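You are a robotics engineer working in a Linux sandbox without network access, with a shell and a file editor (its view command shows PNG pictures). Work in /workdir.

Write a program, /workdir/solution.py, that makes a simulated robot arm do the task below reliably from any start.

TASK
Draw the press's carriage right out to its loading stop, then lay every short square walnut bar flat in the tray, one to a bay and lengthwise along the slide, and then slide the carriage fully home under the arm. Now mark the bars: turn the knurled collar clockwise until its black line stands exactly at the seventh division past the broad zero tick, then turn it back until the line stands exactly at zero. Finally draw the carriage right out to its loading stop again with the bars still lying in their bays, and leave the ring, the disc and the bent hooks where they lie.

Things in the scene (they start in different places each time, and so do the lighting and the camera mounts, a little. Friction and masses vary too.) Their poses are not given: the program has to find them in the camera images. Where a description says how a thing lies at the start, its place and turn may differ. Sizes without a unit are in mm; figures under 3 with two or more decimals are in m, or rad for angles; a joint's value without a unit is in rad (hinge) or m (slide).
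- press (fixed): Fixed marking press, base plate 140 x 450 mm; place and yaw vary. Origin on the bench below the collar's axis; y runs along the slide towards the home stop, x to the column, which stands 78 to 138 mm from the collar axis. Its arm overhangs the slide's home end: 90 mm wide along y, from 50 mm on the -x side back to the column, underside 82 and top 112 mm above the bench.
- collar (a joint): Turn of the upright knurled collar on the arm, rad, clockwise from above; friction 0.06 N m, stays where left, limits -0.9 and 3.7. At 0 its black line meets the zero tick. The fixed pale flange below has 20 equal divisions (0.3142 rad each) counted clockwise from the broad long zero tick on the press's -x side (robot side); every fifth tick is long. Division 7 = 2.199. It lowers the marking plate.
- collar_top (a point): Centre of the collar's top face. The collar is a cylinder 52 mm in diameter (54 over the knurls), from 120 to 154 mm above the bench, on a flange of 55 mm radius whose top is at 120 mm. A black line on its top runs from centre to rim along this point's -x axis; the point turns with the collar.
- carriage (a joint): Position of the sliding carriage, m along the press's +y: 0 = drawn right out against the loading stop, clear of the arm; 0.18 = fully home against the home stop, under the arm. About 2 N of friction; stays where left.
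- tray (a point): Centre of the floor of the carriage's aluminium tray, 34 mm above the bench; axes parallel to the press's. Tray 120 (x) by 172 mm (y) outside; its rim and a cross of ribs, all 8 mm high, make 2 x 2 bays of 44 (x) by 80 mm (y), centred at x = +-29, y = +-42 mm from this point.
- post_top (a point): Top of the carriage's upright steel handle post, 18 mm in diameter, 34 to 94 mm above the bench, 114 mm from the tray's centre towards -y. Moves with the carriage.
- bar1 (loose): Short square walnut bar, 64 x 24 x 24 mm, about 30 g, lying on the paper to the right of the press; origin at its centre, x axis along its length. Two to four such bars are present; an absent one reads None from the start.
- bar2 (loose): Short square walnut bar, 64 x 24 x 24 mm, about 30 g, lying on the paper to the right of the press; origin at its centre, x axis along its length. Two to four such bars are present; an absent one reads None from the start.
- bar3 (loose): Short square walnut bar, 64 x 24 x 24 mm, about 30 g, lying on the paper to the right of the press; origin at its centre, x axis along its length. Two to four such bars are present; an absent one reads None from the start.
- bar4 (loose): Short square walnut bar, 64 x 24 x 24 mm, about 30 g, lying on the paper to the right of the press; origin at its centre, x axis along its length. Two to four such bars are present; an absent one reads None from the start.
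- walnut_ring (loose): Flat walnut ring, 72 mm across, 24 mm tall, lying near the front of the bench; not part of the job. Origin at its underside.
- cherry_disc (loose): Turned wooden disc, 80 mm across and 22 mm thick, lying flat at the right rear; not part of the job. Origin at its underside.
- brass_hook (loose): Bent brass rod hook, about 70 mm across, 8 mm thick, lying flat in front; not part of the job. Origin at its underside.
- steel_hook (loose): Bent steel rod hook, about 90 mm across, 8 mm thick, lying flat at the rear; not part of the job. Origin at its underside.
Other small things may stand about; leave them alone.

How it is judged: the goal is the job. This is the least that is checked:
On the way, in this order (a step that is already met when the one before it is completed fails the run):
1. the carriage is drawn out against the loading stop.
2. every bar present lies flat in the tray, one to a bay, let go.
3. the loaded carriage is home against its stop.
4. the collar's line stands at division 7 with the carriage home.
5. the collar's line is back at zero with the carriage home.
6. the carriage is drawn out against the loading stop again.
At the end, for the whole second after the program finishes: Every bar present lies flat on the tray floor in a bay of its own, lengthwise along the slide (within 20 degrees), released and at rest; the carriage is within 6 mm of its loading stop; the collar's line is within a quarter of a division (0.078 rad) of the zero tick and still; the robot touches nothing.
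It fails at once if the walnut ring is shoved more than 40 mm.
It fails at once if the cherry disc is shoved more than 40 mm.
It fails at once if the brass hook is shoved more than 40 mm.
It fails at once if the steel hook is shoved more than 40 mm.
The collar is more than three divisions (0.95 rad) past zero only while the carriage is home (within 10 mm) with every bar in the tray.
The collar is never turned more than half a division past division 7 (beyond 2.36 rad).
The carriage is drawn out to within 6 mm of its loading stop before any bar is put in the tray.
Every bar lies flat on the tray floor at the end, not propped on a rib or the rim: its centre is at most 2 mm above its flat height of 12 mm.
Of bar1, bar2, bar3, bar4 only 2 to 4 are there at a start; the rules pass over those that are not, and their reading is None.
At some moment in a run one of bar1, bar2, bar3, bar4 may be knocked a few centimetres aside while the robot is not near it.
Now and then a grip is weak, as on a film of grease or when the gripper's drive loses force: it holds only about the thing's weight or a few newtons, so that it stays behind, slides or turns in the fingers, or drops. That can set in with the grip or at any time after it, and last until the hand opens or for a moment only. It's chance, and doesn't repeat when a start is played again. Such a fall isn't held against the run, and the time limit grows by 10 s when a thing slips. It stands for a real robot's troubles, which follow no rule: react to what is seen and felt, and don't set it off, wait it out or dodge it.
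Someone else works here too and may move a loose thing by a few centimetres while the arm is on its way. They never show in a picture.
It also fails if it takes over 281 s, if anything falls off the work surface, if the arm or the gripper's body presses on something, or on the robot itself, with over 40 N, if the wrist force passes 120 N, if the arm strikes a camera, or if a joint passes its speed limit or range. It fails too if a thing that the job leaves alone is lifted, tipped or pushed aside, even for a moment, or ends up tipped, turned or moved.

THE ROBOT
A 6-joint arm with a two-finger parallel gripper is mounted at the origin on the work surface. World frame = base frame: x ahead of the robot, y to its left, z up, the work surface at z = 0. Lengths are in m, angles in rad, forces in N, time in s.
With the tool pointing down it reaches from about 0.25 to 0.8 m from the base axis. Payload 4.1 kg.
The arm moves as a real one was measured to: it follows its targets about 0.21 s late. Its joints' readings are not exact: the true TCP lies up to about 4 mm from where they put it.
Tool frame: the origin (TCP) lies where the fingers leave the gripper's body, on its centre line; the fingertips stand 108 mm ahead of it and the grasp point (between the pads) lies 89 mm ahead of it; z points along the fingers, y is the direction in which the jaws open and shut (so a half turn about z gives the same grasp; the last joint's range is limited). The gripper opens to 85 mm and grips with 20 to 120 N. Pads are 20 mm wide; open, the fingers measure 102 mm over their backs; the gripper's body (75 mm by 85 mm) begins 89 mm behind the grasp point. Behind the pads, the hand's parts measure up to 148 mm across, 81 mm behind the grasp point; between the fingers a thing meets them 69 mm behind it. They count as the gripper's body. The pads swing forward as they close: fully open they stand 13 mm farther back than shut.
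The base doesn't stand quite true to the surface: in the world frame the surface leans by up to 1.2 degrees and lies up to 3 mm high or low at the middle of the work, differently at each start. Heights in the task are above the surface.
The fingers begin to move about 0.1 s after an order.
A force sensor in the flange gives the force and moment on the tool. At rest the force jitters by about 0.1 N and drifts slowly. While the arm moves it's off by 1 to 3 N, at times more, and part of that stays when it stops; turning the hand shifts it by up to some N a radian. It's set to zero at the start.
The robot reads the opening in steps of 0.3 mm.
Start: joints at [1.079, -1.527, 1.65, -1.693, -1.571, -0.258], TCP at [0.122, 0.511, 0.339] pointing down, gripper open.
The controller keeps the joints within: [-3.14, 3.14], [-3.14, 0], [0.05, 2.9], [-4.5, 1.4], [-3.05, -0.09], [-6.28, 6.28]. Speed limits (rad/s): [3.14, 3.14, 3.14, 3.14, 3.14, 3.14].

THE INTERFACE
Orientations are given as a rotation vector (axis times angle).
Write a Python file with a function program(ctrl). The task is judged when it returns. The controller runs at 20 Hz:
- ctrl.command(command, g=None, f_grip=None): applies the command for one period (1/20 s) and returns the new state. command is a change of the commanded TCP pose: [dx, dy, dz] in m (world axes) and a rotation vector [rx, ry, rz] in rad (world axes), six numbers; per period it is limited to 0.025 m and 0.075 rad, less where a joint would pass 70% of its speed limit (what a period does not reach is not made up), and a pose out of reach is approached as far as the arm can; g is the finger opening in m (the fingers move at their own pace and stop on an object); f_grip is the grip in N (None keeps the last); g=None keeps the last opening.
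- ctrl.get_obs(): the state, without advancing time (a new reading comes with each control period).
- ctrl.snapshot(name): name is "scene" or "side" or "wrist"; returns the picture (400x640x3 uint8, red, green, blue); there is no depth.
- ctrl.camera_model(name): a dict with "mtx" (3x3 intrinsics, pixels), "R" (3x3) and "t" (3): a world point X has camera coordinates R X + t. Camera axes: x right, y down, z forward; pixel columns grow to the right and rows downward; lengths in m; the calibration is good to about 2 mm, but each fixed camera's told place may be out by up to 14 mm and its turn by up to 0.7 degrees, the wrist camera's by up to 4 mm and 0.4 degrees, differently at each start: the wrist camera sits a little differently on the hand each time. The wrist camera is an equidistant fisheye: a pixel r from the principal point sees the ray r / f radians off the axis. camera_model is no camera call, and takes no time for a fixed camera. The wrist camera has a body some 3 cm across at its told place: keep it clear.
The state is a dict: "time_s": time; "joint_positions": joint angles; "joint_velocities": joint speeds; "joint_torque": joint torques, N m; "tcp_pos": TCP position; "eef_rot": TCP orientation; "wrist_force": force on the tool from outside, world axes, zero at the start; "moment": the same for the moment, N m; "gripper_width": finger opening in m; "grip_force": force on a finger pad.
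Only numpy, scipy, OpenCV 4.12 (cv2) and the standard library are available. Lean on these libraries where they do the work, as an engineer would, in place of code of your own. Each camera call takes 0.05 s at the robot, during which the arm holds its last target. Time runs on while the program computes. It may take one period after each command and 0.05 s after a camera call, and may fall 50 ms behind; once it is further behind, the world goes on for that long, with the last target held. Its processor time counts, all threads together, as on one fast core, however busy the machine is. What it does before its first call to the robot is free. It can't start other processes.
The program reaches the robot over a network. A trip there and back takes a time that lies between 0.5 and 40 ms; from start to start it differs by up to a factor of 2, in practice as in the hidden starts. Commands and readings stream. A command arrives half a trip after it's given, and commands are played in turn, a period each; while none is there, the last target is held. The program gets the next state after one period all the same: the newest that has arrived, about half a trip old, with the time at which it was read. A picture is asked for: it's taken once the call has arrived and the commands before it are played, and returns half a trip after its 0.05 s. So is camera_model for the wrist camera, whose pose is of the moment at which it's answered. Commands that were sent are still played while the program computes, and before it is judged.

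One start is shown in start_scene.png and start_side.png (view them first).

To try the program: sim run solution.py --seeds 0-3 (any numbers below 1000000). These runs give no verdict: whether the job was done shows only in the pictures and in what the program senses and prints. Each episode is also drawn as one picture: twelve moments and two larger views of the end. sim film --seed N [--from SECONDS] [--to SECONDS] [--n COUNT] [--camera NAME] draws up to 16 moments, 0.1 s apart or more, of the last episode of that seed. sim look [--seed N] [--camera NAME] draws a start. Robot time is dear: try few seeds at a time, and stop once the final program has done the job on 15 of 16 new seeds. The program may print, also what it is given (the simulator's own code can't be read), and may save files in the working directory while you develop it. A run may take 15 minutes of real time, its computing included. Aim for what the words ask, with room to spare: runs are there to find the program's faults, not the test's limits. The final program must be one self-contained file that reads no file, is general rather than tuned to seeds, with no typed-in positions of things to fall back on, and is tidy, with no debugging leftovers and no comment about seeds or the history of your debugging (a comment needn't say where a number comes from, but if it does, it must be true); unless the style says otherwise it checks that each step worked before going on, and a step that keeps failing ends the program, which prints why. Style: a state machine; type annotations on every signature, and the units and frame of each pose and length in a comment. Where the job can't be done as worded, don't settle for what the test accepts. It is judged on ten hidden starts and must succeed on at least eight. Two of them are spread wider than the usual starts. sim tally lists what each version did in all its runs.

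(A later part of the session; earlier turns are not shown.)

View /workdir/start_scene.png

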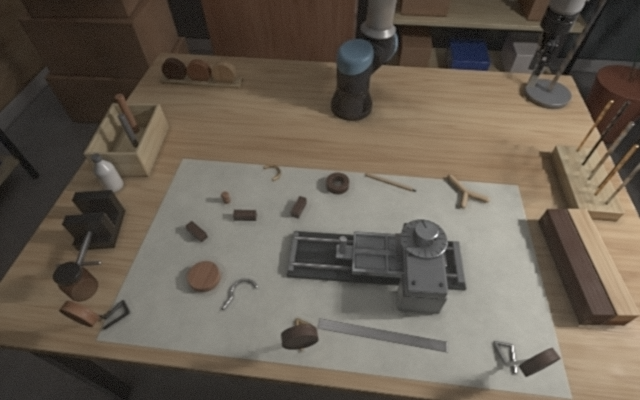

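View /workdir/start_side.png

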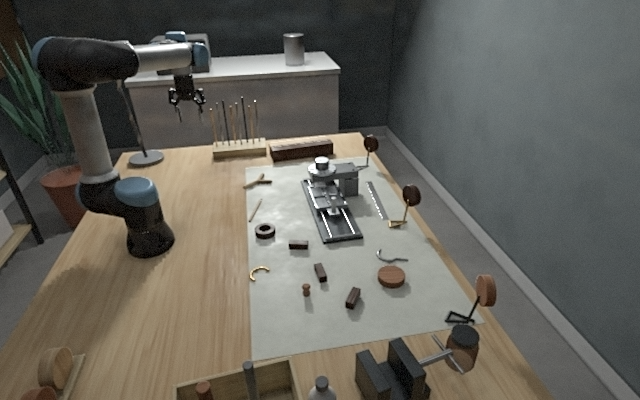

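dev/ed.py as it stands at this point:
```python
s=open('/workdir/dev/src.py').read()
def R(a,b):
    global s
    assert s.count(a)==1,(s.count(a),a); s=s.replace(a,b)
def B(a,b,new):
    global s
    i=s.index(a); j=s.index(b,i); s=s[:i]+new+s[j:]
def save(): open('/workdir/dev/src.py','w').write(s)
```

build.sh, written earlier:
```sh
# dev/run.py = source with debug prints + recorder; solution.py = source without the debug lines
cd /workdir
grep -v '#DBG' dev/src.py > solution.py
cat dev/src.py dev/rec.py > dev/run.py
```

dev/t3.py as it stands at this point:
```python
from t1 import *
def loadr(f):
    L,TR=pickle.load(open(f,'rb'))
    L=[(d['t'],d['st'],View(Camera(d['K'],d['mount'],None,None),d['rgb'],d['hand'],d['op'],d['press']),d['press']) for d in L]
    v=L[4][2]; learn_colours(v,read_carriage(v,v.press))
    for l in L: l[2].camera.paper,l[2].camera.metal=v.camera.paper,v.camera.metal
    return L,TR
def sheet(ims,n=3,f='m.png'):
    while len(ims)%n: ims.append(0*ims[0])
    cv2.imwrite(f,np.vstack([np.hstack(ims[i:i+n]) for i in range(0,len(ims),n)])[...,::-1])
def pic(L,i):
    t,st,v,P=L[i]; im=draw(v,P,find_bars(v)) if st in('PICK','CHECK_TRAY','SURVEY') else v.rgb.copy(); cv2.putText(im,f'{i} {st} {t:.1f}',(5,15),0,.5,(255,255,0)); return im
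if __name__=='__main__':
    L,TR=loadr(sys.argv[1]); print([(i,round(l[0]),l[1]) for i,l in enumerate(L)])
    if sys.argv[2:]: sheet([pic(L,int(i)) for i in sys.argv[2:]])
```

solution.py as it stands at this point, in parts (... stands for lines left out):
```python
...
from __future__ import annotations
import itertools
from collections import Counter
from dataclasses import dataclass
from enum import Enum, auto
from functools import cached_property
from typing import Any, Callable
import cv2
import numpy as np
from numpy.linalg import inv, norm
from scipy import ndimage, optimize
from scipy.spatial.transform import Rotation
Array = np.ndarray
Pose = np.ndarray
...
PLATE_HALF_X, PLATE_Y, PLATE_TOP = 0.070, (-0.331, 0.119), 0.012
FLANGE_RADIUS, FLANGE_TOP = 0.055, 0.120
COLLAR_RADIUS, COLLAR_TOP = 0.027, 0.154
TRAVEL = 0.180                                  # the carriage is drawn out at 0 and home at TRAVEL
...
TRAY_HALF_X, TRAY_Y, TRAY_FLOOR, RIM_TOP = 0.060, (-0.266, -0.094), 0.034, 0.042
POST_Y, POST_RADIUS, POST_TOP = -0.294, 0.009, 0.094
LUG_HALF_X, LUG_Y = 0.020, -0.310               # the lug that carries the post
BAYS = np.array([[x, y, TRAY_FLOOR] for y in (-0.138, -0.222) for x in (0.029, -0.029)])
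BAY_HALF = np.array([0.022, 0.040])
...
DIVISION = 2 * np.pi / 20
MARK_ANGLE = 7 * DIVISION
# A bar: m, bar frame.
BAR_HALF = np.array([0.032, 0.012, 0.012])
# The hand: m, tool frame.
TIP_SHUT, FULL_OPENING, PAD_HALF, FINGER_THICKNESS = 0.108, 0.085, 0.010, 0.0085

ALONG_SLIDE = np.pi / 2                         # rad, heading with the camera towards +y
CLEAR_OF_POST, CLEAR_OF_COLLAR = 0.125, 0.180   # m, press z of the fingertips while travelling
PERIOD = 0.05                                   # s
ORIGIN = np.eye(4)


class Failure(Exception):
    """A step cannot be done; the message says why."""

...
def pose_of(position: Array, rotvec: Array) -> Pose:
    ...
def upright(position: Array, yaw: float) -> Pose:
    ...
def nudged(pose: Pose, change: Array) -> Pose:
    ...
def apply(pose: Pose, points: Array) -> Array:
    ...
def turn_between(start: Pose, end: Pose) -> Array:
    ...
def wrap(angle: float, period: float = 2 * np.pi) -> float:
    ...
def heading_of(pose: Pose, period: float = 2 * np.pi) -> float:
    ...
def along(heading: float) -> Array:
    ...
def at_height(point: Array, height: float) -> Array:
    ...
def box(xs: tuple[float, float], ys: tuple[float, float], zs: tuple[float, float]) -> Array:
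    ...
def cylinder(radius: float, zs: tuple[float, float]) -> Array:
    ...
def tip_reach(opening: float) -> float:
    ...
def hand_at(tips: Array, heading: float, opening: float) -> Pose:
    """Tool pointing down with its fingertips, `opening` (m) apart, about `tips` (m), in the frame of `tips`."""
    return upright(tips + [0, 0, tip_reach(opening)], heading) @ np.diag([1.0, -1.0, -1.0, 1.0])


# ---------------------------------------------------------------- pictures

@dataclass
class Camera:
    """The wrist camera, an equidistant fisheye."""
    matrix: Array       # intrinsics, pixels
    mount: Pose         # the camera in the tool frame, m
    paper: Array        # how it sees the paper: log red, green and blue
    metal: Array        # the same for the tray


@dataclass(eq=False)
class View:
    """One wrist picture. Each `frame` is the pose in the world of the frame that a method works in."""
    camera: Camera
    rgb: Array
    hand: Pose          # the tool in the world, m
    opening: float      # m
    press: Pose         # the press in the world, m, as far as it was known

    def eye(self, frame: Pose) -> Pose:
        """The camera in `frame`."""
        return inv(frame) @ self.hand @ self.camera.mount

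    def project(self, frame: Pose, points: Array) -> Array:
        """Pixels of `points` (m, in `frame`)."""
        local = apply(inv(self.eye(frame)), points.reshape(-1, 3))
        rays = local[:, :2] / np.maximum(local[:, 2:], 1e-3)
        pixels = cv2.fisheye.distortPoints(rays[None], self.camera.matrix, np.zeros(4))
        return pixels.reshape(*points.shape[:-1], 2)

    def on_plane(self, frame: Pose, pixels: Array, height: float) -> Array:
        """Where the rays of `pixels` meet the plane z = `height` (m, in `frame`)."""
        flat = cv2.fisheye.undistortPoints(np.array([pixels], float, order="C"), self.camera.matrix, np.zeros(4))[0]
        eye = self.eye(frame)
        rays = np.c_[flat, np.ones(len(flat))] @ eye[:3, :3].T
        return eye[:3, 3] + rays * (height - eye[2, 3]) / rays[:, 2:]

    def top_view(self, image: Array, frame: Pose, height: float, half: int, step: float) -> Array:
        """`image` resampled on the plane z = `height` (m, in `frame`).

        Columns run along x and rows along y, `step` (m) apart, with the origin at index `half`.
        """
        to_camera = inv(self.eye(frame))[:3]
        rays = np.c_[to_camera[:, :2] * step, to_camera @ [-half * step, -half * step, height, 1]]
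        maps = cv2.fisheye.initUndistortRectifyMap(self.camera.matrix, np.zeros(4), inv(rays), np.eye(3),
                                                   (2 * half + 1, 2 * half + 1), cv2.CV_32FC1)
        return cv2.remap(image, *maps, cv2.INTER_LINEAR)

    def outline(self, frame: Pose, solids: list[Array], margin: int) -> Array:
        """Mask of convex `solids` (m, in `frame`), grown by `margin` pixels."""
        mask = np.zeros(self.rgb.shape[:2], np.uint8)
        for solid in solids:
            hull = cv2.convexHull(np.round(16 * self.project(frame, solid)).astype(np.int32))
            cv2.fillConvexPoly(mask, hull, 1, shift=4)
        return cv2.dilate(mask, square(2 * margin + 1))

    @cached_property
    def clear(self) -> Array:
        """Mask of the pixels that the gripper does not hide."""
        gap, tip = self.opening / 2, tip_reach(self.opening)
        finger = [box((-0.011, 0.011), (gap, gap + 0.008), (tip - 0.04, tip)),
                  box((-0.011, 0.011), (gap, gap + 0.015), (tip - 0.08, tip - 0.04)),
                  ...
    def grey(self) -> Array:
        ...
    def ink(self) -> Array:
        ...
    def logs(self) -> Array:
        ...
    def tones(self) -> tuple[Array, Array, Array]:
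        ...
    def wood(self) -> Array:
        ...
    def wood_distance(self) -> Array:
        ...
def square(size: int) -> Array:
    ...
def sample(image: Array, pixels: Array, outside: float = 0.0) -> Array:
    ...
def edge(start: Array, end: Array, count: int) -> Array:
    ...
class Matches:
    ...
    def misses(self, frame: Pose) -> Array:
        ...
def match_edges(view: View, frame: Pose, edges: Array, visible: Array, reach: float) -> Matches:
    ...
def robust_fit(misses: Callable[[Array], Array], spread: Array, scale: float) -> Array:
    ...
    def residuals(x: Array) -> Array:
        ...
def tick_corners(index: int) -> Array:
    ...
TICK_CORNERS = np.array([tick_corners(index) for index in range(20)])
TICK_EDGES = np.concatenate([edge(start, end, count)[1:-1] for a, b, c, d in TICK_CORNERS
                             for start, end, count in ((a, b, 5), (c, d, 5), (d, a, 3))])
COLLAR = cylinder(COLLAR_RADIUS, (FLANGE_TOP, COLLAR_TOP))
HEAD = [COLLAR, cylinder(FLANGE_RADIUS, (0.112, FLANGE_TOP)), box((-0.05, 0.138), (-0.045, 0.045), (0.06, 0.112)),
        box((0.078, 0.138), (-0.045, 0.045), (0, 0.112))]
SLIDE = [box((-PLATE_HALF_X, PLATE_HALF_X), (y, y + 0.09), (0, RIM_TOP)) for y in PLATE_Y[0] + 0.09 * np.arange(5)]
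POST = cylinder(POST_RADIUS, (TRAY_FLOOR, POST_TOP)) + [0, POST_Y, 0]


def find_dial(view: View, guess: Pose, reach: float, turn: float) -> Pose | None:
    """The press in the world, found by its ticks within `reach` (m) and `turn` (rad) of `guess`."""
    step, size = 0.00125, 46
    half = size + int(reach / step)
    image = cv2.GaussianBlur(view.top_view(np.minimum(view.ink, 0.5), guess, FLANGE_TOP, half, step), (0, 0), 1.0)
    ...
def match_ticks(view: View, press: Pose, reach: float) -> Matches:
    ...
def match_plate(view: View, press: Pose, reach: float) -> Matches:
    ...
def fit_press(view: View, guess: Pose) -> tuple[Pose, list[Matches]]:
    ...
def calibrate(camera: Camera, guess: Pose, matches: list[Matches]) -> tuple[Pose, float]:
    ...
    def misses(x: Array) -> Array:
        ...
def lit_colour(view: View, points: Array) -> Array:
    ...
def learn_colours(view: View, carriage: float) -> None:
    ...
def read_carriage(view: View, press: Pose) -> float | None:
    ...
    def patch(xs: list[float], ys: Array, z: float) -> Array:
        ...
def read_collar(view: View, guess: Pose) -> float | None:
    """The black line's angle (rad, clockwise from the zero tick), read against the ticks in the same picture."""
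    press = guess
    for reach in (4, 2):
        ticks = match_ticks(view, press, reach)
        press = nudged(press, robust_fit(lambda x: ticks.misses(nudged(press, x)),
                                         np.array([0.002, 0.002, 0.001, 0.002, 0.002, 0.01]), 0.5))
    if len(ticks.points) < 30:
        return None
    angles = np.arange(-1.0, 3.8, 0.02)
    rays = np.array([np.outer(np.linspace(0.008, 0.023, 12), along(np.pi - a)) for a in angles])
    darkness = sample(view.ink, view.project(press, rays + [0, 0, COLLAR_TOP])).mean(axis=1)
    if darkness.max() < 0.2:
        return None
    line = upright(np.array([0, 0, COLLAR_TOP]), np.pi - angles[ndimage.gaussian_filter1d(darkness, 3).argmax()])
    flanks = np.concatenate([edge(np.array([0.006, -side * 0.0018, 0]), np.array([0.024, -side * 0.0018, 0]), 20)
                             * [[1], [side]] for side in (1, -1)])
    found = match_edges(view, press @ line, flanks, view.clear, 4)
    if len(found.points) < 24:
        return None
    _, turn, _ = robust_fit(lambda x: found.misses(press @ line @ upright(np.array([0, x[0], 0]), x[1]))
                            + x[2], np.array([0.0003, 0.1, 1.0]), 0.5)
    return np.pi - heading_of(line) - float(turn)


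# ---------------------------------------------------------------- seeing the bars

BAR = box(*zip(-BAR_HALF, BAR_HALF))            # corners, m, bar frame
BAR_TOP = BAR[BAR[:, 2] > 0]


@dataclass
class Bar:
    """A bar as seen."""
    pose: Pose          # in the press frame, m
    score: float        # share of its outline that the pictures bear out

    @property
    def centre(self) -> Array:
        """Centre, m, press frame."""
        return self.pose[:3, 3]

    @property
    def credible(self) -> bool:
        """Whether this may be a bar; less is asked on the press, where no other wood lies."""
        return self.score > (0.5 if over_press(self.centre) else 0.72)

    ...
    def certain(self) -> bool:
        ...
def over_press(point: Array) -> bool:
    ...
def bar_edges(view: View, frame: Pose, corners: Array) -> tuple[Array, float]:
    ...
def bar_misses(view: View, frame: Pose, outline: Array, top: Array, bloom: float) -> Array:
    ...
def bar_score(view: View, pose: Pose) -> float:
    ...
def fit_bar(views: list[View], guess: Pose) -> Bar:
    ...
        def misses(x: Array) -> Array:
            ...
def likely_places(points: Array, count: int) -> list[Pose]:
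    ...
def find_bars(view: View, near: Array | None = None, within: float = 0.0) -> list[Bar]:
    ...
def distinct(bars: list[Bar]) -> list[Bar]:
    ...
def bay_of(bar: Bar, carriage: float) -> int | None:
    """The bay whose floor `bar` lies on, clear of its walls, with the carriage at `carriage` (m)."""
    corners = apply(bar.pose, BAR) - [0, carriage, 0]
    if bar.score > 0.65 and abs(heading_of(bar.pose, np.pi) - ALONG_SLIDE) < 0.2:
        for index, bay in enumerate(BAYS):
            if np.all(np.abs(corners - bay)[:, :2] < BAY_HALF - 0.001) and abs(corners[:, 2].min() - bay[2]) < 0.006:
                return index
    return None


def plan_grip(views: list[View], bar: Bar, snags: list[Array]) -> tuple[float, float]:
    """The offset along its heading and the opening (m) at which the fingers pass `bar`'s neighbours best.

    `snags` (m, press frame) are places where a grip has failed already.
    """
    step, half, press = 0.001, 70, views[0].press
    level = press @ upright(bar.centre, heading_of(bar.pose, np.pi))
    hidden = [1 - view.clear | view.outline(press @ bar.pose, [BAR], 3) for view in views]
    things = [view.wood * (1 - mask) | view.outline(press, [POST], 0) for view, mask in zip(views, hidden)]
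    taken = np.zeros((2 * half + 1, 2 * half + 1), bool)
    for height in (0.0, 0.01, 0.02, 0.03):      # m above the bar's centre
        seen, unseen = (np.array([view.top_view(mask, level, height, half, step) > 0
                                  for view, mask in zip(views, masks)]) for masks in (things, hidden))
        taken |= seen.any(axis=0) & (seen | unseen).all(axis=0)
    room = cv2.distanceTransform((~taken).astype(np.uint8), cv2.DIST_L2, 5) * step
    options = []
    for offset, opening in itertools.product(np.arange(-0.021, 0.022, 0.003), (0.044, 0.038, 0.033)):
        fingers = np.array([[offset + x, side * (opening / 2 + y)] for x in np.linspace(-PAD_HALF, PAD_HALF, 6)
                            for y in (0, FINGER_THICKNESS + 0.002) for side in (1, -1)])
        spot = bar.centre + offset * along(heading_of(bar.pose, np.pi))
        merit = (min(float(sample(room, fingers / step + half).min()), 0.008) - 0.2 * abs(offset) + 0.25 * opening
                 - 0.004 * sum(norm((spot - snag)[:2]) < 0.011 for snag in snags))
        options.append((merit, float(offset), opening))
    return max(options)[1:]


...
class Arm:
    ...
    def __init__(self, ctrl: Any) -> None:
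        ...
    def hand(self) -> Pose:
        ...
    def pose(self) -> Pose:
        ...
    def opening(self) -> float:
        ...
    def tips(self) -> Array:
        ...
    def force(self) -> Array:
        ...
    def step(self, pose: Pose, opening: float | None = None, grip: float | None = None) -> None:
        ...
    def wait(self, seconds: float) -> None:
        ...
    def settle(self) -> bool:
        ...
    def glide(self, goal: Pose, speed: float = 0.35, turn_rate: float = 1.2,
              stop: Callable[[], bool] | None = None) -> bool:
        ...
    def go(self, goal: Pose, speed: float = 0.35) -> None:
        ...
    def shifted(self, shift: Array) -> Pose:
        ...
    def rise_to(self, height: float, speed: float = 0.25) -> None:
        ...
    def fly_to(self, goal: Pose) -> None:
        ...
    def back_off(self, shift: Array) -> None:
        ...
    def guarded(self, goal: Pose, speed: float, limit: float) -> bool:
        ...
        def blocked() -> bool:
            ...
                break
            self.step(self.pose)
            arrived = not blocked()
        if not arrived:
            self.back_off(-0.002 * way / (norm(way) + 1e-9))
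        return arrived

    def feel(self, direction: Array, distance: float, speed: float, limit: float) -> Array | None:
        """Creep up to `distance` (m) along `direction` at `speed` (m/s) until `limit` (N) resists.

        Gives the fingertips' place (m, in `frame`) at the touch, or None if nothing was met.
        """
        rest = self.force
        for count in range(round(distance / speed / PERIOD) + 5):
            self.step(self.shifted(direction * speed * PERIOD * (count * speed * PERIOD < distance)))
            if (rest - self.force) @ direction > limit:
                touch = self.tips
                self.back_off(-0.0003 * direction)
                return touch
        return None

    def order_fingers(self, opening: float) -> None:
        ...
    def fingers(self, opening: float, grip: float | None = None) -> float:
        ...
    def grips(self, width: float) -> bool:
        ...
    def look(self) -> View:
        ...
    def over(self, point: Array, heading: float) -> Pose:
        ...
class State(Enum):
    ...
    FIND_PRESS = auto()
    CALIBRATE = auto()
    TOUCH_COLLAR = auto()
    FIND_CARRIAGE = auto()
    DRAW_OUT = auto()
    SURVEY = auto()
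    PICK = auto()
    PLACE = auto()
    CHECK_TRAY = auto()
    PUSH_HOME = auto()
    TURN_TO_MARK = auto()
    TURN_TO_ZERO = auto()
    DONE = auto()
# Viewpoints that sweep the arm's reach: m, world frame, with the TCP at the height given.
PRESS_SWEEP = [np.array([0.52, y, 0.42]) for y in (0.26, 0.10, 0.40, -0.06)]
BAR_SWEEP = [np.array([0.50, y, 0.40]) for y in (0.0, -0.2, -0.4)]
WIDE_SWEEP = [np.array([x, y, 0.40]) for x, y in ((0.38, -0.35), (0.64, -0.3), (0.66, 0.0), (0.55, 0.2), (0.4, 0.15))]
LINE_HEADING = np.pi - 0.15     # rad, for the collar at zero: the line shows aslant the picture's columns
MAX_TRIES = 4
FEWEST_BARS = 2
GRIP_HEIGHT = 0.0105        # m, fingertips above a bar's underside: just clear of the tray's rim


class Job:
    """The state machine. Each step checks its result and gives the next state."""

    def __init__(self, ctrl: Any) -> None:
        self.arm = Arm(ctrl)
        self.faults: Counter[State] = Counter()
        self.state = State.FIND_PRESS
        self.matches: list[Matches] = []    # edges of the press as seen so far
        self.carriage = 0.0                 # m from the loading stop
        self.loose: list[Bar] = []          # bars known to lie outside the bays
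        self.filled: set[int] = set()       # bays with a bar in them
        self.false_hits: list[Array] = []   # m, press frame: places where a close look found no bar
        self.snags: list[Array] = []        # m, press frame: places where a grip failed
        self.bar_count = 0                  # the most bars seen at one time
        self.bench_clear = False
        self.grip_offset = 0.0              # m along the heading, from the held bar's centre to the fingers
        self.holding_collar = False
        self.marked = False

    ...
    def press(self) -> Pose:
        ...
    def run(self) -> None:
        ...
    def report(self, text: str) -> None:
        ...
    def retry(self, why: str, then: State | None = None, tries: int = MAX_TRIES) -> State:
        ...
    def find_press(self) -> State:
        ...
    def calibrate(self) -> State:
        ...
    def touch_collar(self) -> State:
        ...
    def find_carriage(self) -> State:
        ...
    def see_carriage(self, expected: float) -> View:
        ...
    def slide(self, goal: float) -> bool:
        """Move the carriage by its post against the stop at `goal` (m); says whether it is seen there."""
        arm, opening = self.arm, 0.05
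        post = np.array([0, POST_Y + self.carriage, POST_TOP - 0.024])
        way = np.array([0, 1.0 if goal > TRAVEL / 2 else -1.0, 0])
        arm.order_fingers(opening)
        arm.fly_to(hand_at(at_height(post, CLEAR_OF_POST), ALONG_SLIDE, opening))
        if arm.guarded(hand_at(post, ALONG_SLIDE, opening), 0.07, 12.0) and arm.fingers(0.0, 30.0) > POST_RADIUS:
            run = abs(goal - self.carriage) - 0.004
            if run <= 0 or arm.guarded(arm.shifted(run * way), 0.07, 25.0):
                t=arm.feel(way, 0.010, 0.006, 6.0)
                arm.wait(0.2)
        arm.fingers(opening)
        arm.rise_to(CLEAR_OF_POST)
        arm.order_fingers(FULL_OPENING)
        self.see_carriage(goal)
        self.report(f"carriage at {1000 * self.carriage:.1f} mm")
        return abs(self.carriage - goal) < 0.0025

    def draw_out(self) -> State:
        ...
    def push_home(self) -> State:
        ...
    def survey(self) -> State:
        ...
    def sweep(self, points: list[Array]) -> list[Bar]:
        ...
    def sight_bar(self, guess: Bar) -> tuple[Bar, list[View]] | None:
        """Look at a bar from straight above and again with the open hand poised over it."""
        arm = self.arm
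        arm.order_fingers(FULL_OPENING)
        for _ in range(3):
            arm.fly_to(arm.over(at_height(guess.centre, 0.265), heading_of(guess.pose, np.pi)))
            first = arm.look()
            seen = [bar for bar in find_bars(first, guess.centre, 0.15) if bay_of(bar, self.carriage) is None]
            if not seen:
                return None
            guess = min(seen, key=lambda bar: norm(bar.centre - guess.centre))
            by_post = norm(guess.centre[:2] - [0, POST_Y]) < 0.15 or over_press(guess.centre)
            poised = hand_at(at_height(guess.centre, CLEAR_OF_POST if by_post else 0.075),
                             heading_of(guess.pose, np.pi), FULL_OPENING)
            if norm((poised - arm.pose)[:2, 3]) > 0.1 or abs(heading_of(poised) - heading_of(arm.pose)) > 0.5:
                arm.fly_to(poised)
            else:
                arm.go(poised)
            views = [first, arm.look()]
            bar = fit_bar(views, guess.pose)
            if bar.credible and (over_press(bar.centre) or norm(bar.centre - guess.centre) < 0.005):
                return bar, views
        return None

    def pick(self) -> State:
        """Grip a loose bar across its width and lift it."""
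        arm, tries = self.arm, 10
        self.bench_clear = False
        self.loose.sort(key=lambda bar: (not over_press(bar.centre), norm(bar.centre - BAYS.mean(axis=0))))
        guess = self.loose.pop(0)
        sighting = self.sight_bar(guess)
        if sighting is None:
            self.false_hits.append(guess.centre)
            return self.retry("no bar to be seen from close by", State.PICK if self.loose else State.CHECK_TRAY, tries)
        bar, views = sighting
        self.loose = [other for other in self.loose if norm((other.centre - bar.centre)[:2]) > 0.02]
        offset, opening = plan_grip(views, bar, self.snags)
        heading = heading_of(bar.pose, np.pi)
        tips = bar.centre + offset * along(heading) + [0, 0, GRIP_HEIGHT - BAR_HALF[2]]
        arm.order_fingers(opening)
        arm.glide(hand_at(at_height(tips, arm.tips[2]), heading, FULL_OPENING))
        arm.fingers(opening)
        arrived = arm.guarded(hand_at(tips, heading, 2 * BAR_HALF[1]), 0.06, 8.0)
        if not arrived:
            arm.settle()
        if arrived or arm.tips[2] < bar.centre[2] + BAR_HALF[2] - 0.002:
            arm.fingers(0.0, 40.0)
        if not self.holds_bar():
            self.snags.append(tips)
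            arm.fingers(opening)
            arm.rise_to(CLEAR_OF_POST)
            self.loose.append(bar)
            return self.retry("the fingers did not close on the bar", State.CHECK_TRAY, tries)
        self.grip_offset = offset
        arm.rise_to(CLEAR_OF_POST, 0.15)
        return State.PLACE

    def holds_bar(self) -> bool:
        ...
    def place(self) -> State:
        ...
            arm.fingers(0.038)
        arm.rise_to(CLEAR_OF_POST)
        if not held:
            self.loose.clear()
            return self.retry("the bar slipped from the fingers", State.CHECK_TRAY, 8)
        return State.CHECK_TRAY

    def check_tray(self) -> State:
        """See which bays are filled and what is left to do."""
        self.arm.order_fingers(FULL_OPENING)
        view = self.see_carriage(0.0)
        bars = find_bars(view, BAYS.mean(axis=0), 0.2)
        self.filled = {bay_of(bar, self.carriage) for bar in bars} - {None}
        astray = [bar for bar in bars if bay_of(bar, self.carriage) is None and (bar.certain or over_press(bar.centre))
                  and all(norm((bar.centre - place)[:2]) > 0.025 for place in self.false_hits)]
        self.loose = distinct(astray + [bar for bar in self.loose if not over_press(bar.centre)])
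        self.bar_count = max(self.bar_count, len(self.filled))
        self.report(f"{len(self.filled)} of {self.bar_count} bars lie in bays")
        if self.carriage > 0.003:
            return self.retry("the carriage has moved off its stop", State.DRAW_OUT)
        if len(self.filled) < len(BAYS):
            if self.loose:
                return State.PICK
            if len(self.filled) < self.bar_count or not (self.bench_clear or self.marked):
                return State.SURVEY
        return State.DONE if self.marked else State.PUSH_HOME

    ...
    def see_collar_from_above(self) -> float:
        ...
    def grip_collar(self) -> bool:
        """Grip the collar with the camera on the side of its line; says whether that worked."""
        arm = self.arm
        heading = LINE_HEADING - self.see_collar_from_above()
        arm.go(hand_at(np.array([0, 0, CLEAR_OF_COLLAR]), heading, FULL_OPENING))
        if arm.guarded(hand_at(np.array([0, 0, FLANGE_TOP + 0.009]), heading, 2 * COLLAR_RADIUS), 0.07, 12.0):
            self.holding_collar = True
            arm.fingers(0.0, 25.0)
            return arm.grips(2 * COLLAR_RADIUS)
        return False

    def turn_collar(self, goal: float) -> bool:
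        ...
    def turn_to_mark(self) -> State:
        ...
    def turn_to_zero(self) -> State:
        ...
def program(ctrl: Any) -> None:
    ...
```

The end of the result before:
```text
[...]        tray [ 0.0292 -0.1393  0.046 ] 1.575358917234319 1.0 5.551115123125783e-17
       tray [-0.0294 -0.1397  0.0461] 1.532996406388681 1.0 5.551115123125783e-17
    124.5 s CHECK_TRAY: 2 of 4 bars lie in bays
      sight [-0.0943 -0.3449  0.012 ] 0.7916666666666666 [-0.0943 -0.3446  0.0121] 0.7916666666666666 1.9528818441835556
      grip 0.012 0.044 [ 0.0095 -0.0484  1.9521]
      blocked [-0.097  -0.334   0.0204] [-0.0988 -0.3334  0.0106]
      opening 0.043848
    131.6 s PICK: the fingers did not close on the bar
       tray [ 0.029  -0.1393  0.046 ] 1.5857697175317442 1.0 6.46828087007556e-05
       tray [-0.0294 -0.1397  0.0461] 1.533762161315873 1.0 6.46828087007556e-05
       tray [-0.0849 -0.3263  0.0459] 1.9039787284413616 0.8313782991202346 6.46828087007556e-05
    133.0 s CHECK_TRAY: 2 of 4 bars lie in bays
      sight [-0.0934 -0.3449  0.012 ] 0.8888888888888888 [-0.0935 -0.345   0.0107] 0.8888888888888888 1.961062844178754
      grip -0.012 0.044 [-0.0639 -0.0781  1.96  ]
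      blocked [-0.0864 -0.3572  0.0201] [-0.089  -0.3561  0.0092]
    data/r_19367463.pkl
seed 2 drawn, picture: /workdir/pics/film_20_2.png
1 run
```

```bash
cd /workdir; sed -i 's/v=L\[4\]\[2\]; learn/v=L[5][2] if L[5][1]=="FIND_CARRIAGE" else L[4][2]; learn/' dev/t3.py; python3 dev/t3.py data/r_19367463.pkl | tr ')' '\n' | tail -22 | tr -d '\n'; python3 - <<'E'
import sys; sys.path.insert(0,'dev')
from t3 import *
np.set_printoptions(precision=2,suppress=True,linewidth=170)
L,TR=loadr('data/r_19367463.pkl'); TR=TR*[1,1e3,1e3,1e3,1,1,1,1e3,1]
print();print(TR[-34:]); print(TR[(TR[:,0]>120.5)&(TR[:,0]<122.3)])
k=[i for i,l in enumerate(L) if l[1]=='PICK']
sheet([pic(L,i) for i in (k[2],k[6],k[-6]-9,k[-6],k[-5],k[-1])])
E
```

View /workdir/m.png

```text
, (31, 92, 'SURVEY', (32, 94, 'PICK', (33, 95, 'PICK', (34, 101, 'PLACE', (35, 102, 'CHECK_TRAY', (36, 104, 'SURVEY', (37, 105, 'SURVEY', (38, 107, 'SURVEY', (39, 109, 'SURVEY', (40, 110, 'SURVEY', (41, 112, 'SURVEY', (42, 114, 'SURVEY', (43, 116, 'SURVEY', (44, 118, 'PICK', (45, 119, 'PICK', (46, 124, 'CHECK_TRAY', (47, 126, 'PICK', (48, 127, 'PICK', (49, 133, 'CHECK_TRAY', (50, 135, 'PICK', (51, 136, 'PICK']
[[ 136.78  -88.92 -356.12  110.7    -0.15    0.84    0.37   43.85    0.  ]
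 [ 136.83  -88.94 -356.12  108.66   -0.02    0.94   -0.62   43.85    0.  ]
 [ 136.88  -88.91 -356.13  106.36   -0.91    1.2     0.32   43.85    0.  ]
 [ 136.93  -88.92 -356.13  103.8     0.21    1.8    -0.06   43.85    0.  ]
 [ 136.98  -88.91 -356.13  101.12   -0.38    0.34   -0.06   43.85    0.  ]
 [ 137.03  -88.91 -356.15   98.34    0.46    0.33    0.71   43.85    0.  ]
 [ 137.08  -88.91 -356.16   95.49    0.48    1.32    0.79   43.85    0.  ]
 [ 137.13  -88.91 -356.16   92.6    -0.29    1.33    0.4    43.85    0.  ]
 [ 137.18  -88.91 -356.16   89.71    0.79    0.64   -0.1    43.85    0.  ]
 [ 137.23  -88.9  -356.17   86.79   -0.1     1.2     0.23   43.85    0.  ]
 [ 137.28  -88.91 -356.16   83.86    0.15    1.5    -1.44   43.85    0.  ]
 [ 137.33  -88.91 -356.16   80.93    0.34    1.01   -0.75   43.85    0.  ]
 [ 137.38  -88.91 -356.16   77.99    0.41    0.77   -0.24   43.85    0.  ]
 [ 137.43  -88.9  -356.17   75.06    0.26    1.39    0.27   43.85    0.  ]
 [ 137.48  -88.91 -356.17   72.11   -1.15    0.97   -0.45   43.85    0.  ]
 [ 137.53  -88.9  -356.17   69.18   -0.27    0.86   -0.78   43.85    0.  ]
 [ 137.58  -88.9  -356.16   66.24   -0.98   -0.24   -0.84   43.85    0.  ]
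 [ 137.63  -88.91 -356.16   63.3    -0.66   -0.34    0.89   43.85    0.  ]
 [ 137.68  -88.9  -356.16   60.36    0.2     0.62    0.36   43.85    0.  ]
 [ 137.73  -88.9  -356.17   57.42    0.03    0.69    0.39   43.85    0.  ]
 [ 137.78  -88.9  -356.16   54.47   -0.15    1.57    0.38   43.85    0.  ]
 [ 137.83  -88.91 -356.16   51.53    0.72    1.18   -0.45   43.85    0.  ]
 [ 137.88  -88.9  -356.17   48.6    -0.01    0.46    0.4    43.85    0.  ]
 [ 137.93  -88.9  -356.17   45.65   -0.36    0.51   -0.21   43.85    0.  ]
 [ 137.98  -88.9  -356.17   42.71    0.17   -0.29   -1.14   43.85    0.  ]
 [ 138.03  -88.9  -356.17   39.76    0.16    0.89   -0.02   43.85    0.  ]
 [ 138.08  -88.9  -356.17   36.83    0.12    0.54   -0.46   43.85    0.  ]
 [ 138.13  -88.91 -356.17   33.88   -0.88    0.14    0.35   43.85    0.  ]
 [ 138.18  -88.9  -356.17   30.94   -0.12   -0.49    0.82   43.85    0.  ]
 [ 138.23  -88.89 -356.17   28.01    0.95    0.45    0.5    43.85    0.  ]
 [ 138.28  -88.89 -356.17   25.07    0.68    0.07    0.04   43.85    0.  ]
 [ 138.33  -88.91 -356.16   22.14    1.28   -0.29   -0.49   43.85    0.  ]
 [ 138.38  -88.05 -356.44   20.47  -21.96   10.33   95.58   44.2    47.71]
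 [ 138.43  -86.39 -357.22   20.12  -24.77    6.58  124.95   44.2    61.94]]
[[ 120.53  -96.55 -345.34   66.57   -0.6     0.77    0.09   43.85    0.  ]
 [ 120.58  -96.55 -345.33   63.65    0.58    1.41    0.34   43.85    0.  ]
 [ 120.62  -96.56 -345.33   60.73    0.26    0.4    -0.77   43.85    0.  ]
 [ 120.67  -96.55 -345.33   57.81   -0.07    1.12    0.11   43.85    0.  ]
 [ 120.72  -96.57 -345.33   54.88    1.01    1.      0.79   43.85    0.  ]
 [ 120.78  -96.55 -345.33   51.97    1.1     0.32   -0.08   43.85    0.  ]
 [ 120.83  -96.56 -345.33   49.05    0.      1.07   -0.23   43.85    0.  ]
 [ 120.88  -96.55 -345.34   46.13    0.41    1.11    0.05   43.85    0.  ]
 [ 120.92  -96.55 -345.33   43.21    1.02    0.41    0.45   43.85    0.  ]
 [ 120.97  -96.55 -345.33   40.29    0.39    0.27    0.8    43.85    0.  ]
 [ 121.03  -96.55 -345.34   37.37    0.81    0.95   -0.17   43.85    0.  ]
 [ 121.08  -96.54 -345.34   34.46    0.88    1.81   -0.3    43.85    0.  ]
 [ 121.12  -96.55 -345.33   31.52   -0.11    0.57    0.02   43.85    0.  ]
 [ 121.17  -96.55 -345.33   28.61    0.34    0.92   -0.48   43.85    0.  ]
 [ 121.22  -96.54 -345.34   25.69    1.22    1.37    0.59   43.85    0.  ]
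 [ 121.28  -96.56 -345.33   22.79    1.1     0.37   -0.4    43.85    0.  ]
 [ 121.33  -96.1  -345.52   20.65  -21.97   10.48   87.54   44.2    44.09]
 [ 121.38  -94.41 -346.33   20.23  -27.83   10.11  124.5    44.2    62.02]
 [ 121.42  -93.19 -346.91   20.39  -24.51    7.57  117.19   44.2    58.31]
 [ 121.47  -93.35 -346.9    20.88  -10.16    0.31   66.13   44.2    32.85]
 [ 121.53  -93.77 -346.72   21.35    1.29   -2.19   26.49   44.2    13.32]
 [ 121.58  -94.49 -346.19   21.52    2.78   -0.22    9.97   43.85    5.62]
 [ 121.62  -95.34 -345.8    21.62    0.93    1.1     4.07   43.85    1.8 ]
 [ 121.67  -95.95 -345.56   21.71   -0.48    0.47   -0.05   43.85    0.  ]
 [ 121.72  -96.18 -345.47   21.9     0.16    0.73    0.35   43.85    0.  ]
 [ 121.78  -96.22 -345.46   22.12    0.34    0.71    0.32   43.85    0.  ]
 [ 121.83  -96.23 -345.45   22.28   -0.12    1.16    0.23   43.85    0.  ]
 [ 121.88  -96.24 -345.44   22.39   -0.23    0.92    0.12   43.85    0.  ]
 [ 121.92  -96.23 -345.45   22.46    0.45    0.74    0.2    43.85    0.  ]
 [ 121.97  -96.24 -345.44   22.51    0.38    1.14    0.1    43.85    0.  ]
 [ 122.03  -96.25 -345.44   22.53    0.65    0.93   -0.08   43.85    0.  ]
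 [ 122.08  -96.25 -345.44   22.55    0.05    0.94    0.11   43.85    0.  ]
 [ 122.12  -96.25 -345.44   22.56   -0.14    0.68    0.23   43.85    0.  ]
 [ 122.17  -96.24 -345.44   22.57    0.74    0.94    0.05   43.85    0.  ]
 [ 122.22  -96.23 -345.44   22.59    0.55    0.68   -0.05   43.85    0.  ]
 [ 122.28  -96.24 -345.44   22.59    0.1     0.79    0.16   43.85    0.  ]]
```

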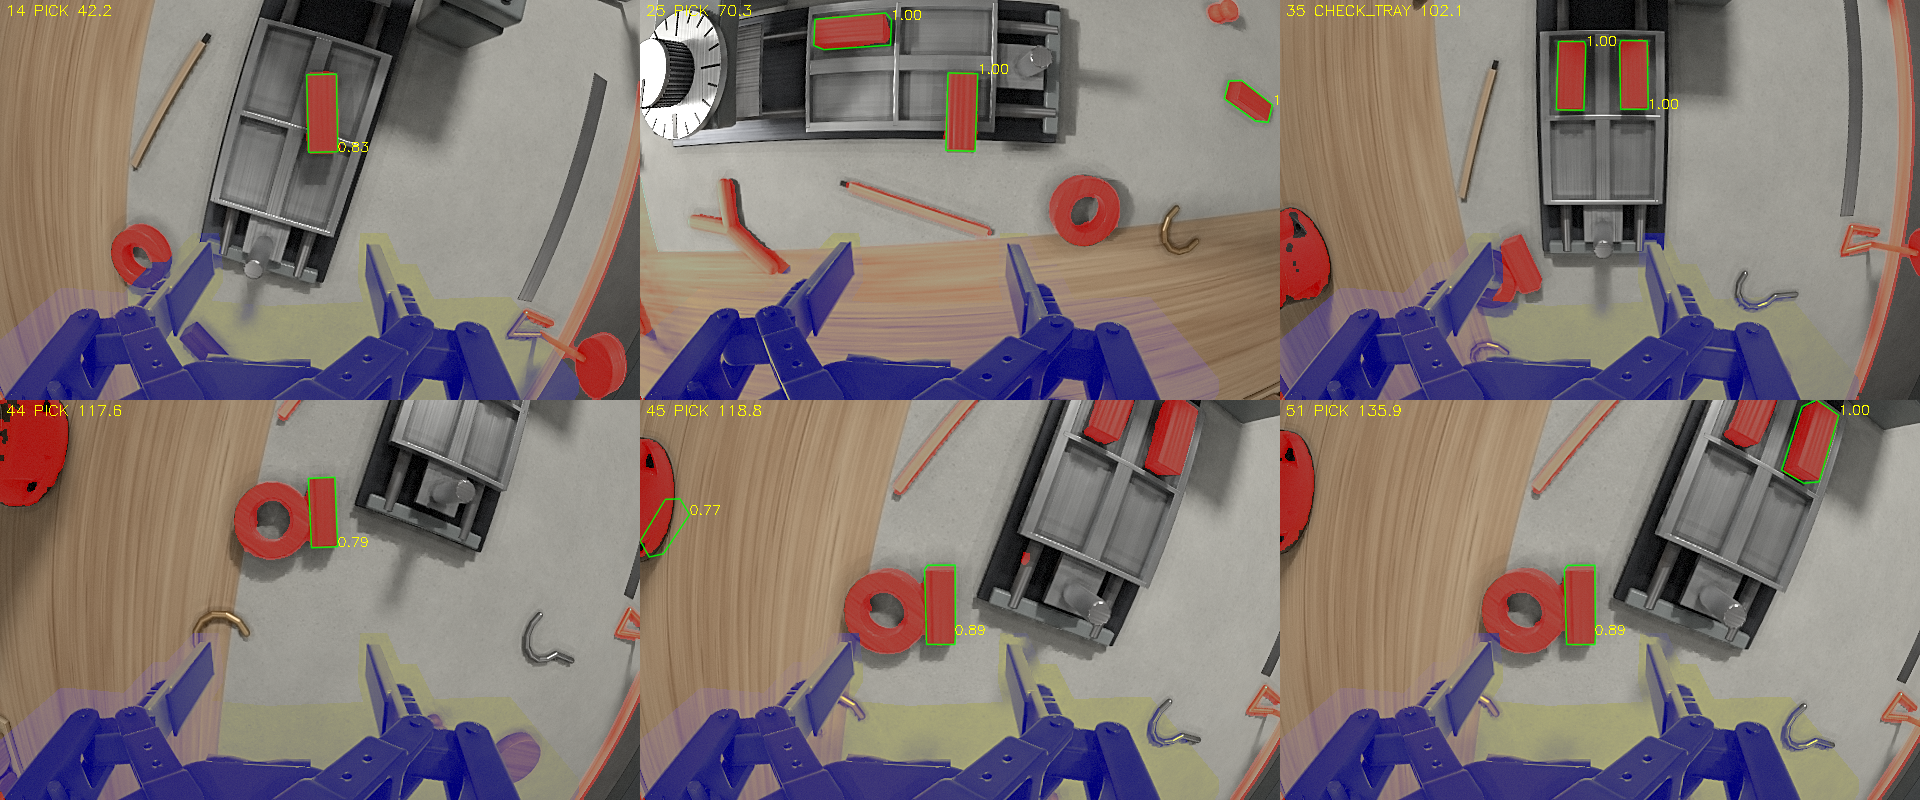

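```bash
cd /workdir; cat > dev/e3.py <<'E'
from ed import *
B("def plan_grip","\n\n# ------",'''@dataclass
class Grip:
    """A way to hold a bar."""
    endwise: bool       # fingers on its ends instead of its sides
    offset: float       # m along the bar's heading, from its centre to the fingers
    opening: float      # m, on the way down

    @property
    def width(self) -> float:
        """What the fingers span, m."""
        return 2 * BAR_HALF[0 if self.endwise else 1]

    def hand(self, underside: Array, heading: float) -> Pose:
        """The tool on a bar at `heading` (rad) whose underside is centred at `underside` (m, press frame)."""
        tips = underside + self.offset * along(heading) + [0, 0, GRIP_HEIGHT]
        return hand_at(tips, np.pi - (np.pi / 2 - heading) % np.pi if self.endwise else heading, self.width)


def plan_grip(views: list[View], bar: Bar, snags: list[Pose]) -> Grip:
    """The grip whose fingers pass `bar`'s neighbours best, unlike the failed tool poses `snags` (press frame)."""
    step, half, press = 0.001, 70, views[0].press
    level = upright(bar.centre, bar.heading)
    hidden = [1 - view.clear | view.outline(press @ bar.pose, [BAR], 3) for view in views]
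    things = [view.wood * (1 - mask) for view, mask in zip(views, hidden)]
    taken = np.zeros((2 * half + 1, 2 * half + 1), np.uint8)
    for height in (0.0, 0.01, 0.02, 0.03):      # m above the bar's centre
        seen, unseen = (np.array([view.top_view(mask, press @ level, height, half, step) > 0
                                  for view, mask in zip(views, masks)]) for masks in (things, hidden))
        taken |= seen.any(axis=0) & (seen | unseen).all(axis=0)
    for solid in CARRIAGE:
        if solid[:, 2].max() > bar.centre[2] + 0.006:
            cells = np.round(apply(inv(level), solid)[:, :2] / step + half).astype(np.int32)
            cv2.fillConvexPoly(taken, cv2.convexHull(cells), 1)
    room = step * (cv2.distanceTransform(1 - taken, cv2.DIST_L2, 5) - cv2.distanceTransform(taken, cv2.DIST_L2, 5))

    def merit(grip: Grip) -> float:
        hand = grip.hand(bar.underside, bar.heading)
        fingers = np.array([[x, side * (grip.opening / 2 + y), 0] for x in np.linspace(-PAD_HALF, PAD_HALF, 6)
                            for y in (0, FINGER_THICKNESS + 0.002) for side in (1, -1)])
        clearance = float(sample(room, apply(inv(level) @ hand, fingers)[:, :2] / step + half).min())
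        failures = sum(norm((hand - snag)[:2, 3]) < 0.011 and norm(turn_between(hand, snag)) < 0.5 for snag in snags)
        return (min(clearance, 0.008) + min(clearance, 0.003) + 0.25 * (grip.opening - grip.width)
                - 0.25 * abs(grip.offset) - 0.005 * grip.endwise - 0.004 * failures)

    grips = [Grip(False, 0.003 * k, opening) for k in range(-6, 7) for opening in (0.044, 0.038, 0.033)]
    return max(grips + [Grip(True, 0.0, opening) for opening in (0.080, 0.074)], key=merit)
''')
R('''POST = cylinder(POST_RADIUS, (TRAY_FLOOR, POST_TOP)) + [0, POST_Y, 0]
''','''CARRIAGE = [box((-TRAY_HALF_X, TRAY_HALF_X), TRAY_Y, (0, RIM_TOP)),
            box((-LUG_HALF_X, LUG_HALF_X), (LUG_Y, TRAY_Y[0]), (0, TRAY_FLOOR)),
            cylinder(POST_RADIUS + 0.005, (0, POST_TOP)) + [0, POST_Y, 0]]      # drawn out, with a margin on the post
''')
R("GRIP_HEIGHT = 0.0105        # m, fingertips above a bar's underside: just clear of the tray's rim\n","")
R("PERIOD = 0.05 ","GRIP_HEIGHT = 0.0105                            # m, fingertips above a bar's underside: clear of the tray's rim\nSLOW = 0.022                                    # m/s, at which the arm can stop on a rigid thing\nPERIOD = 0.05 ")
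R('''    @property
    def credible''','''    @property
    def underside(self) -> Array:
        """The point half a bar's height below the centre, m, press frame."""
        return self.centre - [0, 0, BAR_HALF[2]]

    @property
    def heading(self) -> float:
        """Direction of its length, 0 to pi rad, press frame."""
        return heading_of(self.pose, np.pi)

    @property
    def credible''')
import ed
ed.s=ed.s.replace("heading_of(guess.pose, np.pi)","guess.heading").replace("heading_of(bar.pose, np.pi)","bar.heading")
R('''            poised = hand_at(at_height(guess.centre, CLEAR_OF_POST if by_post else 0.075),
                             guess.heading, FULL_OPENING)''','''            poised = hand_at(at_height(guess.centre, CLEAR_OF_POST if by_post else 0.075), guess.heading, FULL_OPENING)''')
R('''    def feel(self''','''    def lower(self, goal: Pose, height: float) -> bool:
        """Go down to `goal`, slowly once the fingertips are below `height` (m); says whether nothing was in the way."""
        above = upright(np.array([0, 0, height + tip_reach(self.opening) - goal[2, 3]]), 0) @ goal
        if above[2, 3] < self.pose[2, 3]:
            self.glide(above, 0.15)
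        self.settle()
        return self.guarded(goal, SLOW, 8.0)

    def feel(self''')
R("arm.guarded(hand_at(post, ALONG_SLIDE, opening), 0.07, 12.0)","arm.lower(hand_at(post, ALONG_SLIDE, opening), POST_TOP + 0.006)")
R("arm.guarded(hand_at(np.array([0, 0, FLANGE_TOP + 0.009]), heading, 2 * COLLAR_RADIUS), 0.07, 12.0)","arm.lower(hand_at(np.array([0, 0, FLANGE_TOP + 0.009]), heading, 2 * COLLAR_RADIUS), COLLAR_TOP + 0.003)")
B("        offset, opening = plan_grip","    def check_tray",'''        self.grip = plan_grip(views, bar, self.snags)
        print('  grip',self.grip,turn_between(ORIGIN,bar.pose)) #DBG
        hand, top = self.grip.hand(bar.underside, bar.heading), bar.centre[2] + BAR_HALF[2]
        arm.glide(upright(np.array([0, 0, arm.pose[2, 3] - hand[2, 3]]), 0) @ hand)
        arm.fingers(self.grip.opening)
        if not arm.lower(hand, max(top + 0.012, RIM_TOP + 0.008)):
            arm.settle()
            print('  blocked',arm.tips,top) #DBG
        if arm.tips[2] < top - 0.002:
            arm.fingers(0.0, 40.0)
        if not self.holds_bar():
            print('  opening',arm.opening) #DBG
            self.snags.append(hand)
            arm.fingers(self.grip.opening)
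            arm.rise_to(CLEAR_OF_POST)
            self.loose.append(bar)
            return self.retry("the fingers did not close on the bar", tries=tries)
        arm.rise_to(CLEAR_OF_POST, 0.15)
        return State.PLACE

    def holds_bar(self) -> bool:
        """Whether the fingers stand as far apart as the bar holds them."""
        return self.arm.grips(self.grip.width)

    def place(self) -> State:
        """Carry the bar to a free bay, lower it until it touches the floor and let go."""
        arm = self.arm
        covered = [index for index, bay in enumerate(BAYS)
                   if any(np.all(np.abs(bar.centre - bay)[:2] < [0.045, 0.065]) for bar in self.loose)]
        index = min(set(range(len(BAYS))) - self.filled, key=lambda i: (i in covered, i))
        floor, above = BAYS[index] + [0, self.carriage, 0], 2 * BAR_HALF[2] + 0.004
        for height, speed in ((CLEAR_OF_POST - GRIP_HEIGHT, 0.3), (TRAY_FLOOR + above, 0.08)):
            if self.holds_bar():
                arm.glide(self.grip.hand(at_height(floor, height), ALONG_SLIDE), speed,
                          stop=lambda: not self.holds_bar())
                arm.settle()
        if self.holds_bar():
            t=arm.feel(np.array([0, 0, -1]), above + 0.004, 0.016, 3.0)
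            print('  floor',None if t is None else (t[2]-TRAY_FLOOR)*1e3, arm.opening) #DBG
        held = self.holds_bar()
        if held:
            arm.fingers(self.grip.width + 0.012)
        arm.rise_to(CLEAR_OF_POST)
        return State.CHECK_TRAY if held else self.retry("the bar slipped from the fingers", State.CHECK_TRAY, 8)

''')
R('"""Grip a loose bar across its width and lift it."""','"""Grip a loose bar and lift it."""')
R("        self.snags: list[Array] = []        # m, press frame: places where a grip failed","        self.snags: list[Pose] = []         # m, press frame: tool poses at which a grip failed")
R("        self.grip_offset = 0.0              # m along the heading, from the held bar's centre to the fingers","        self.grip = Grip(False, 0.0, FULL_OPENING)      # on the bar in hand")
save()
E
cd dev; python3 e3.py; cd ..; sed -i 's/grep -v .#DBG. dev\/src.py >/grep -v "#DBG" dev\/src.py | sed "s\/ t=arm.feel\/ arm.feel\/" >/' dev/build.sh; sh dev/build.sh
python3 - <<'E'
import sys; sys.path.insert(0,'dev')
from t3 import *
L,TR=loadr('data/r_19367463.pkl')
for i in (9,14,25,44):
    while L[i][1]!='PICK': i+=1
    V=[L[i][2],L[i+1][2]]
    for b in find_bars(V[0])[:1]:
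        b=fit_bar(V,b.pose); t=time.time(); g=plan_grip(V,b,[]); print(i,b.centre,b.heading,g,heading_of(g.hand(b.underside,b.heading)),time.time()-t)
E
cat dev/run.py dev/inj.py > dev/run_inj.py
echo "[(-.05,-.30,.125,2.0),(0.02,-.33,.125,.8),(0.05,-.30,.125,1.5),(0.0,-.36,.125,1.5)]" > dev/drops.txt
sim run dev/run_inj.py --seeds 2
```

```text
10 [ 0.093  -0.4273  0.0109] 1.1078957062415487 Grip(endwise=False, offset=0.0, opening=0.044) 1.1078957062415489 0.024727344512939453
14 [ 0.0173 -0.1595  0.0568] 1.8843002175604655 Grip(endwise=False, offset=0.0, opening=0.044) 1.8843002175604653 0.024102210998535156
25 [ 0.0293 -0.1402  0.046 ] 1.5750395713174385 Grip(endwise=False, offset=0.0, opening=0.044) 1.5750395713174385 0.08839750289916992
44 [-0.0966 -0.3453  0.0114] 1.9258346979309418 Grip(endwise=True, offset=0.0, opening=0.08) 0.355038371136045 0.02313995361328125
seed 2: ran (141.53 s, 1.28 s of it while the program computed)
  peaks (forces smoothed over 0.04 s; joint_speed as a share of its limit): {'wrist_N': 27.9, 'joint_speed': 0.55}; upsets: ['bar4 knocked at 55.0 s', 'bar1 was moved 19 mm at 86.9 s']
  printed:
    cal [ 2.0456 -1.1839  0.    ] [0.0026 0.0017 0.0042] 1.0047017066752055 [0.5185 0.306  0.0019] [ 0.0083 -0.006  -0.0942]
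    touch 4.853324294084166
    cal2 [0.5186 0.306  0.0062] [ 0.0084 -0.0054 -0.0964]
    colours [-0.009  -0.0446] [-0.0002 -0.0148]
     15.0 s FIND_CARRIAGE: press at [0.519 0.306] m, fitted to 0.16 pixels
    stop -0.44587645570892676 0.10775718214516539 [ 2.9724 10.6892 -6.5278]
     25.0 s DRAW_OUT: carriage at 0.0 mm
     29.9 s SURVEY: 4 loose bars, 0 in bays
        [ 0.0924 -0.4279  0.012 ] 1.0
        [-0.0416 -0.4646  0.012 ] 1.0
        [ 0.0375 -0.6126  0.012 ] 1.0
        [ 0.1092 -0.7315  0.012 ] 1.0
      sight [ 0.0928 -0.4276  0.012 ] 1.0 [ 0.093  -0.4274  0.0108] 1.0 1.1117689191031428
      grip Grip(endwise=False, offset=0.0, opening=0.044) [-0.0002 -0.0003  1.1118]
    DROPPED (-0.05, -0.3, 0.125, 2.0)
     40.6 s PLACE: the bar slipped from the fingers
       tray [-0.0849 -0.3089  0.046 ] 1.8054153160457886 0.8333333333333334 0.0
     41.9 s CHECK_TRAY: 0 of 4 bars lie in bays
      sight [-0.0977 -0.3265  0.0121] 0.8888888888888888 [-0.0977 -0.3263  0.0119] 0.8888888888888888 1.8407185821383785
      grip Grip(endwise=True, offset=0.0, opening=0.08) [-0.0002 -0.0003  1.8407]
    DROPPED (0.02, -0.33, 0.125, 0.8)
      floor 12.39366714827192 0.061248
       tray [ 0.0288 -0.1383  0.046 ] 1.5619724956852092 1.0 0.0
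     61.7 s CHECK_TRAY: 1 of 4 bars lie in bays
      sight [-0.0423 -0.4646  0.012 ] 1.0 [-0.0423 -0.4642  0.0109] 1.0 2.4801209808143914
      grip Grip(endwise=False, offset=0.0, opening=0.044) [ 0.     -0.0003  2.4801]
    DROPPED (0.05, -0.3, 0.125, 1.5)
     72.3 s PLACE: the bar slipped from the fingers
       tray [ 0.0285 -0.1383  0.0461] 1.5374115337962615 1.0 0.0
       tray [ 0.1065 -0.2824  0.012 ] 1.6552411507067615 1.0 0.0
     73.7 s CHECK_TRAY: 1 of 4 bars lie in bays
      sight [ 0.1066 -0.2826  0.0121] 1.0 [ 0.1068 -0.2825  0.012 ] 1.0 1.648148490903575
      grip Grip(endwise=False, offset=0.0, opening=0.044) [-0.0001 -0.0002  1.6481]
    DROPPED (0.0, -0.36, 0.125, 1.5)
     83.7 s PLACE: the bar slipped from the fingers
       tray [ 0.0286 -0.1383  0.0461] 1.5432682178515307 1.0 0.0
     85.1 s CHECK_TRAY: 1 of 4 bars lie in bays
      sight [ 0.0031 -0.5845  0.012 ] 1.0 [ 0.0035 -0.5841  0.0107] 1.0 1.2957518251714195
      grip Grip(endwise=False, offset=0.0, opening=0.044) [-0.0001 -0.0004  1.2958]
      floor 11.477445086493413 0.02088
       tray [-0.0287 -0.1379  0.046 ] 1.5721193781441098 1.0 0.00012940690531415555
       tray [ 0.0287 -0.1385  0.0461] 1.561043798680658 1.0 0.00012940690531415555
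    102.1 s CHECK_TRAY: 2 of 4 bars lie in bays
      sight [ 0.1274 -0.7383  0.012 ] 1.0 [ 0.1278 -0.738   0.0103] 1.0 0.8509165381626342
      grip Grip(endwise=False, offset=0.0, opening=0.044) [ 0.0003 -0.0001  0.8509]
      floor 10.600176505527955 0.02088
       tray [-0.0287 -0.1379  0.046 ] 1.5605928214491211 1.0 9.446016358705123e-05
       tray [ 0.0285 -0.1388  0.0461] 1.5395670947948465 1.0 9.446016358705123e-05
       tray [ 0.0294 -0.2223  0.046 ] 1.570878133498248 1.0 9.446016358705123e-05
    119.7 s CHECK_TRAY: 3 of 4 bars lie in bays
    124.7 s SURVEY: 1 loose bars, 3 in bays
        [ 0.0018 -0.3759  0.0121] 1.0
      sight [ 0.0015 -0.3758  0.0121] 1.0 [ 0.0016 -0.3753  0.0122] 1.0 1.8337054678702207
      grip Grip(endwise=False, offset=0.0, opening=0.044) [ 0.     -0.0003  1.8337]
      floor 16.354051620041666 0.020184
       tray [-0.0288 -0.1379  0.046 ] 1.5675139916426075 1.0 9.519657358414424e-05
       tray [ 0.0286 -0.1386  0.0461] 1.5521096947032835 1.0 9.519657358414424e-05
       tray [-0.0283 -0.2224  0.0461] 1.5648338595242872 1.0 9.519657358414424e-05
       tray [ 0.0295 -0.2222  0.046 ] 1.5664315800027062 1.0 9.519657358414424e-05
    140.1 s CHECK_TRAY: 4 of 4 bars lie in bays
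    140.1 s DONE: OK
    data/r_20040539.pkl
seed 2 drawn, picture: /workdir/pics/film_21_2.png
1 run
```

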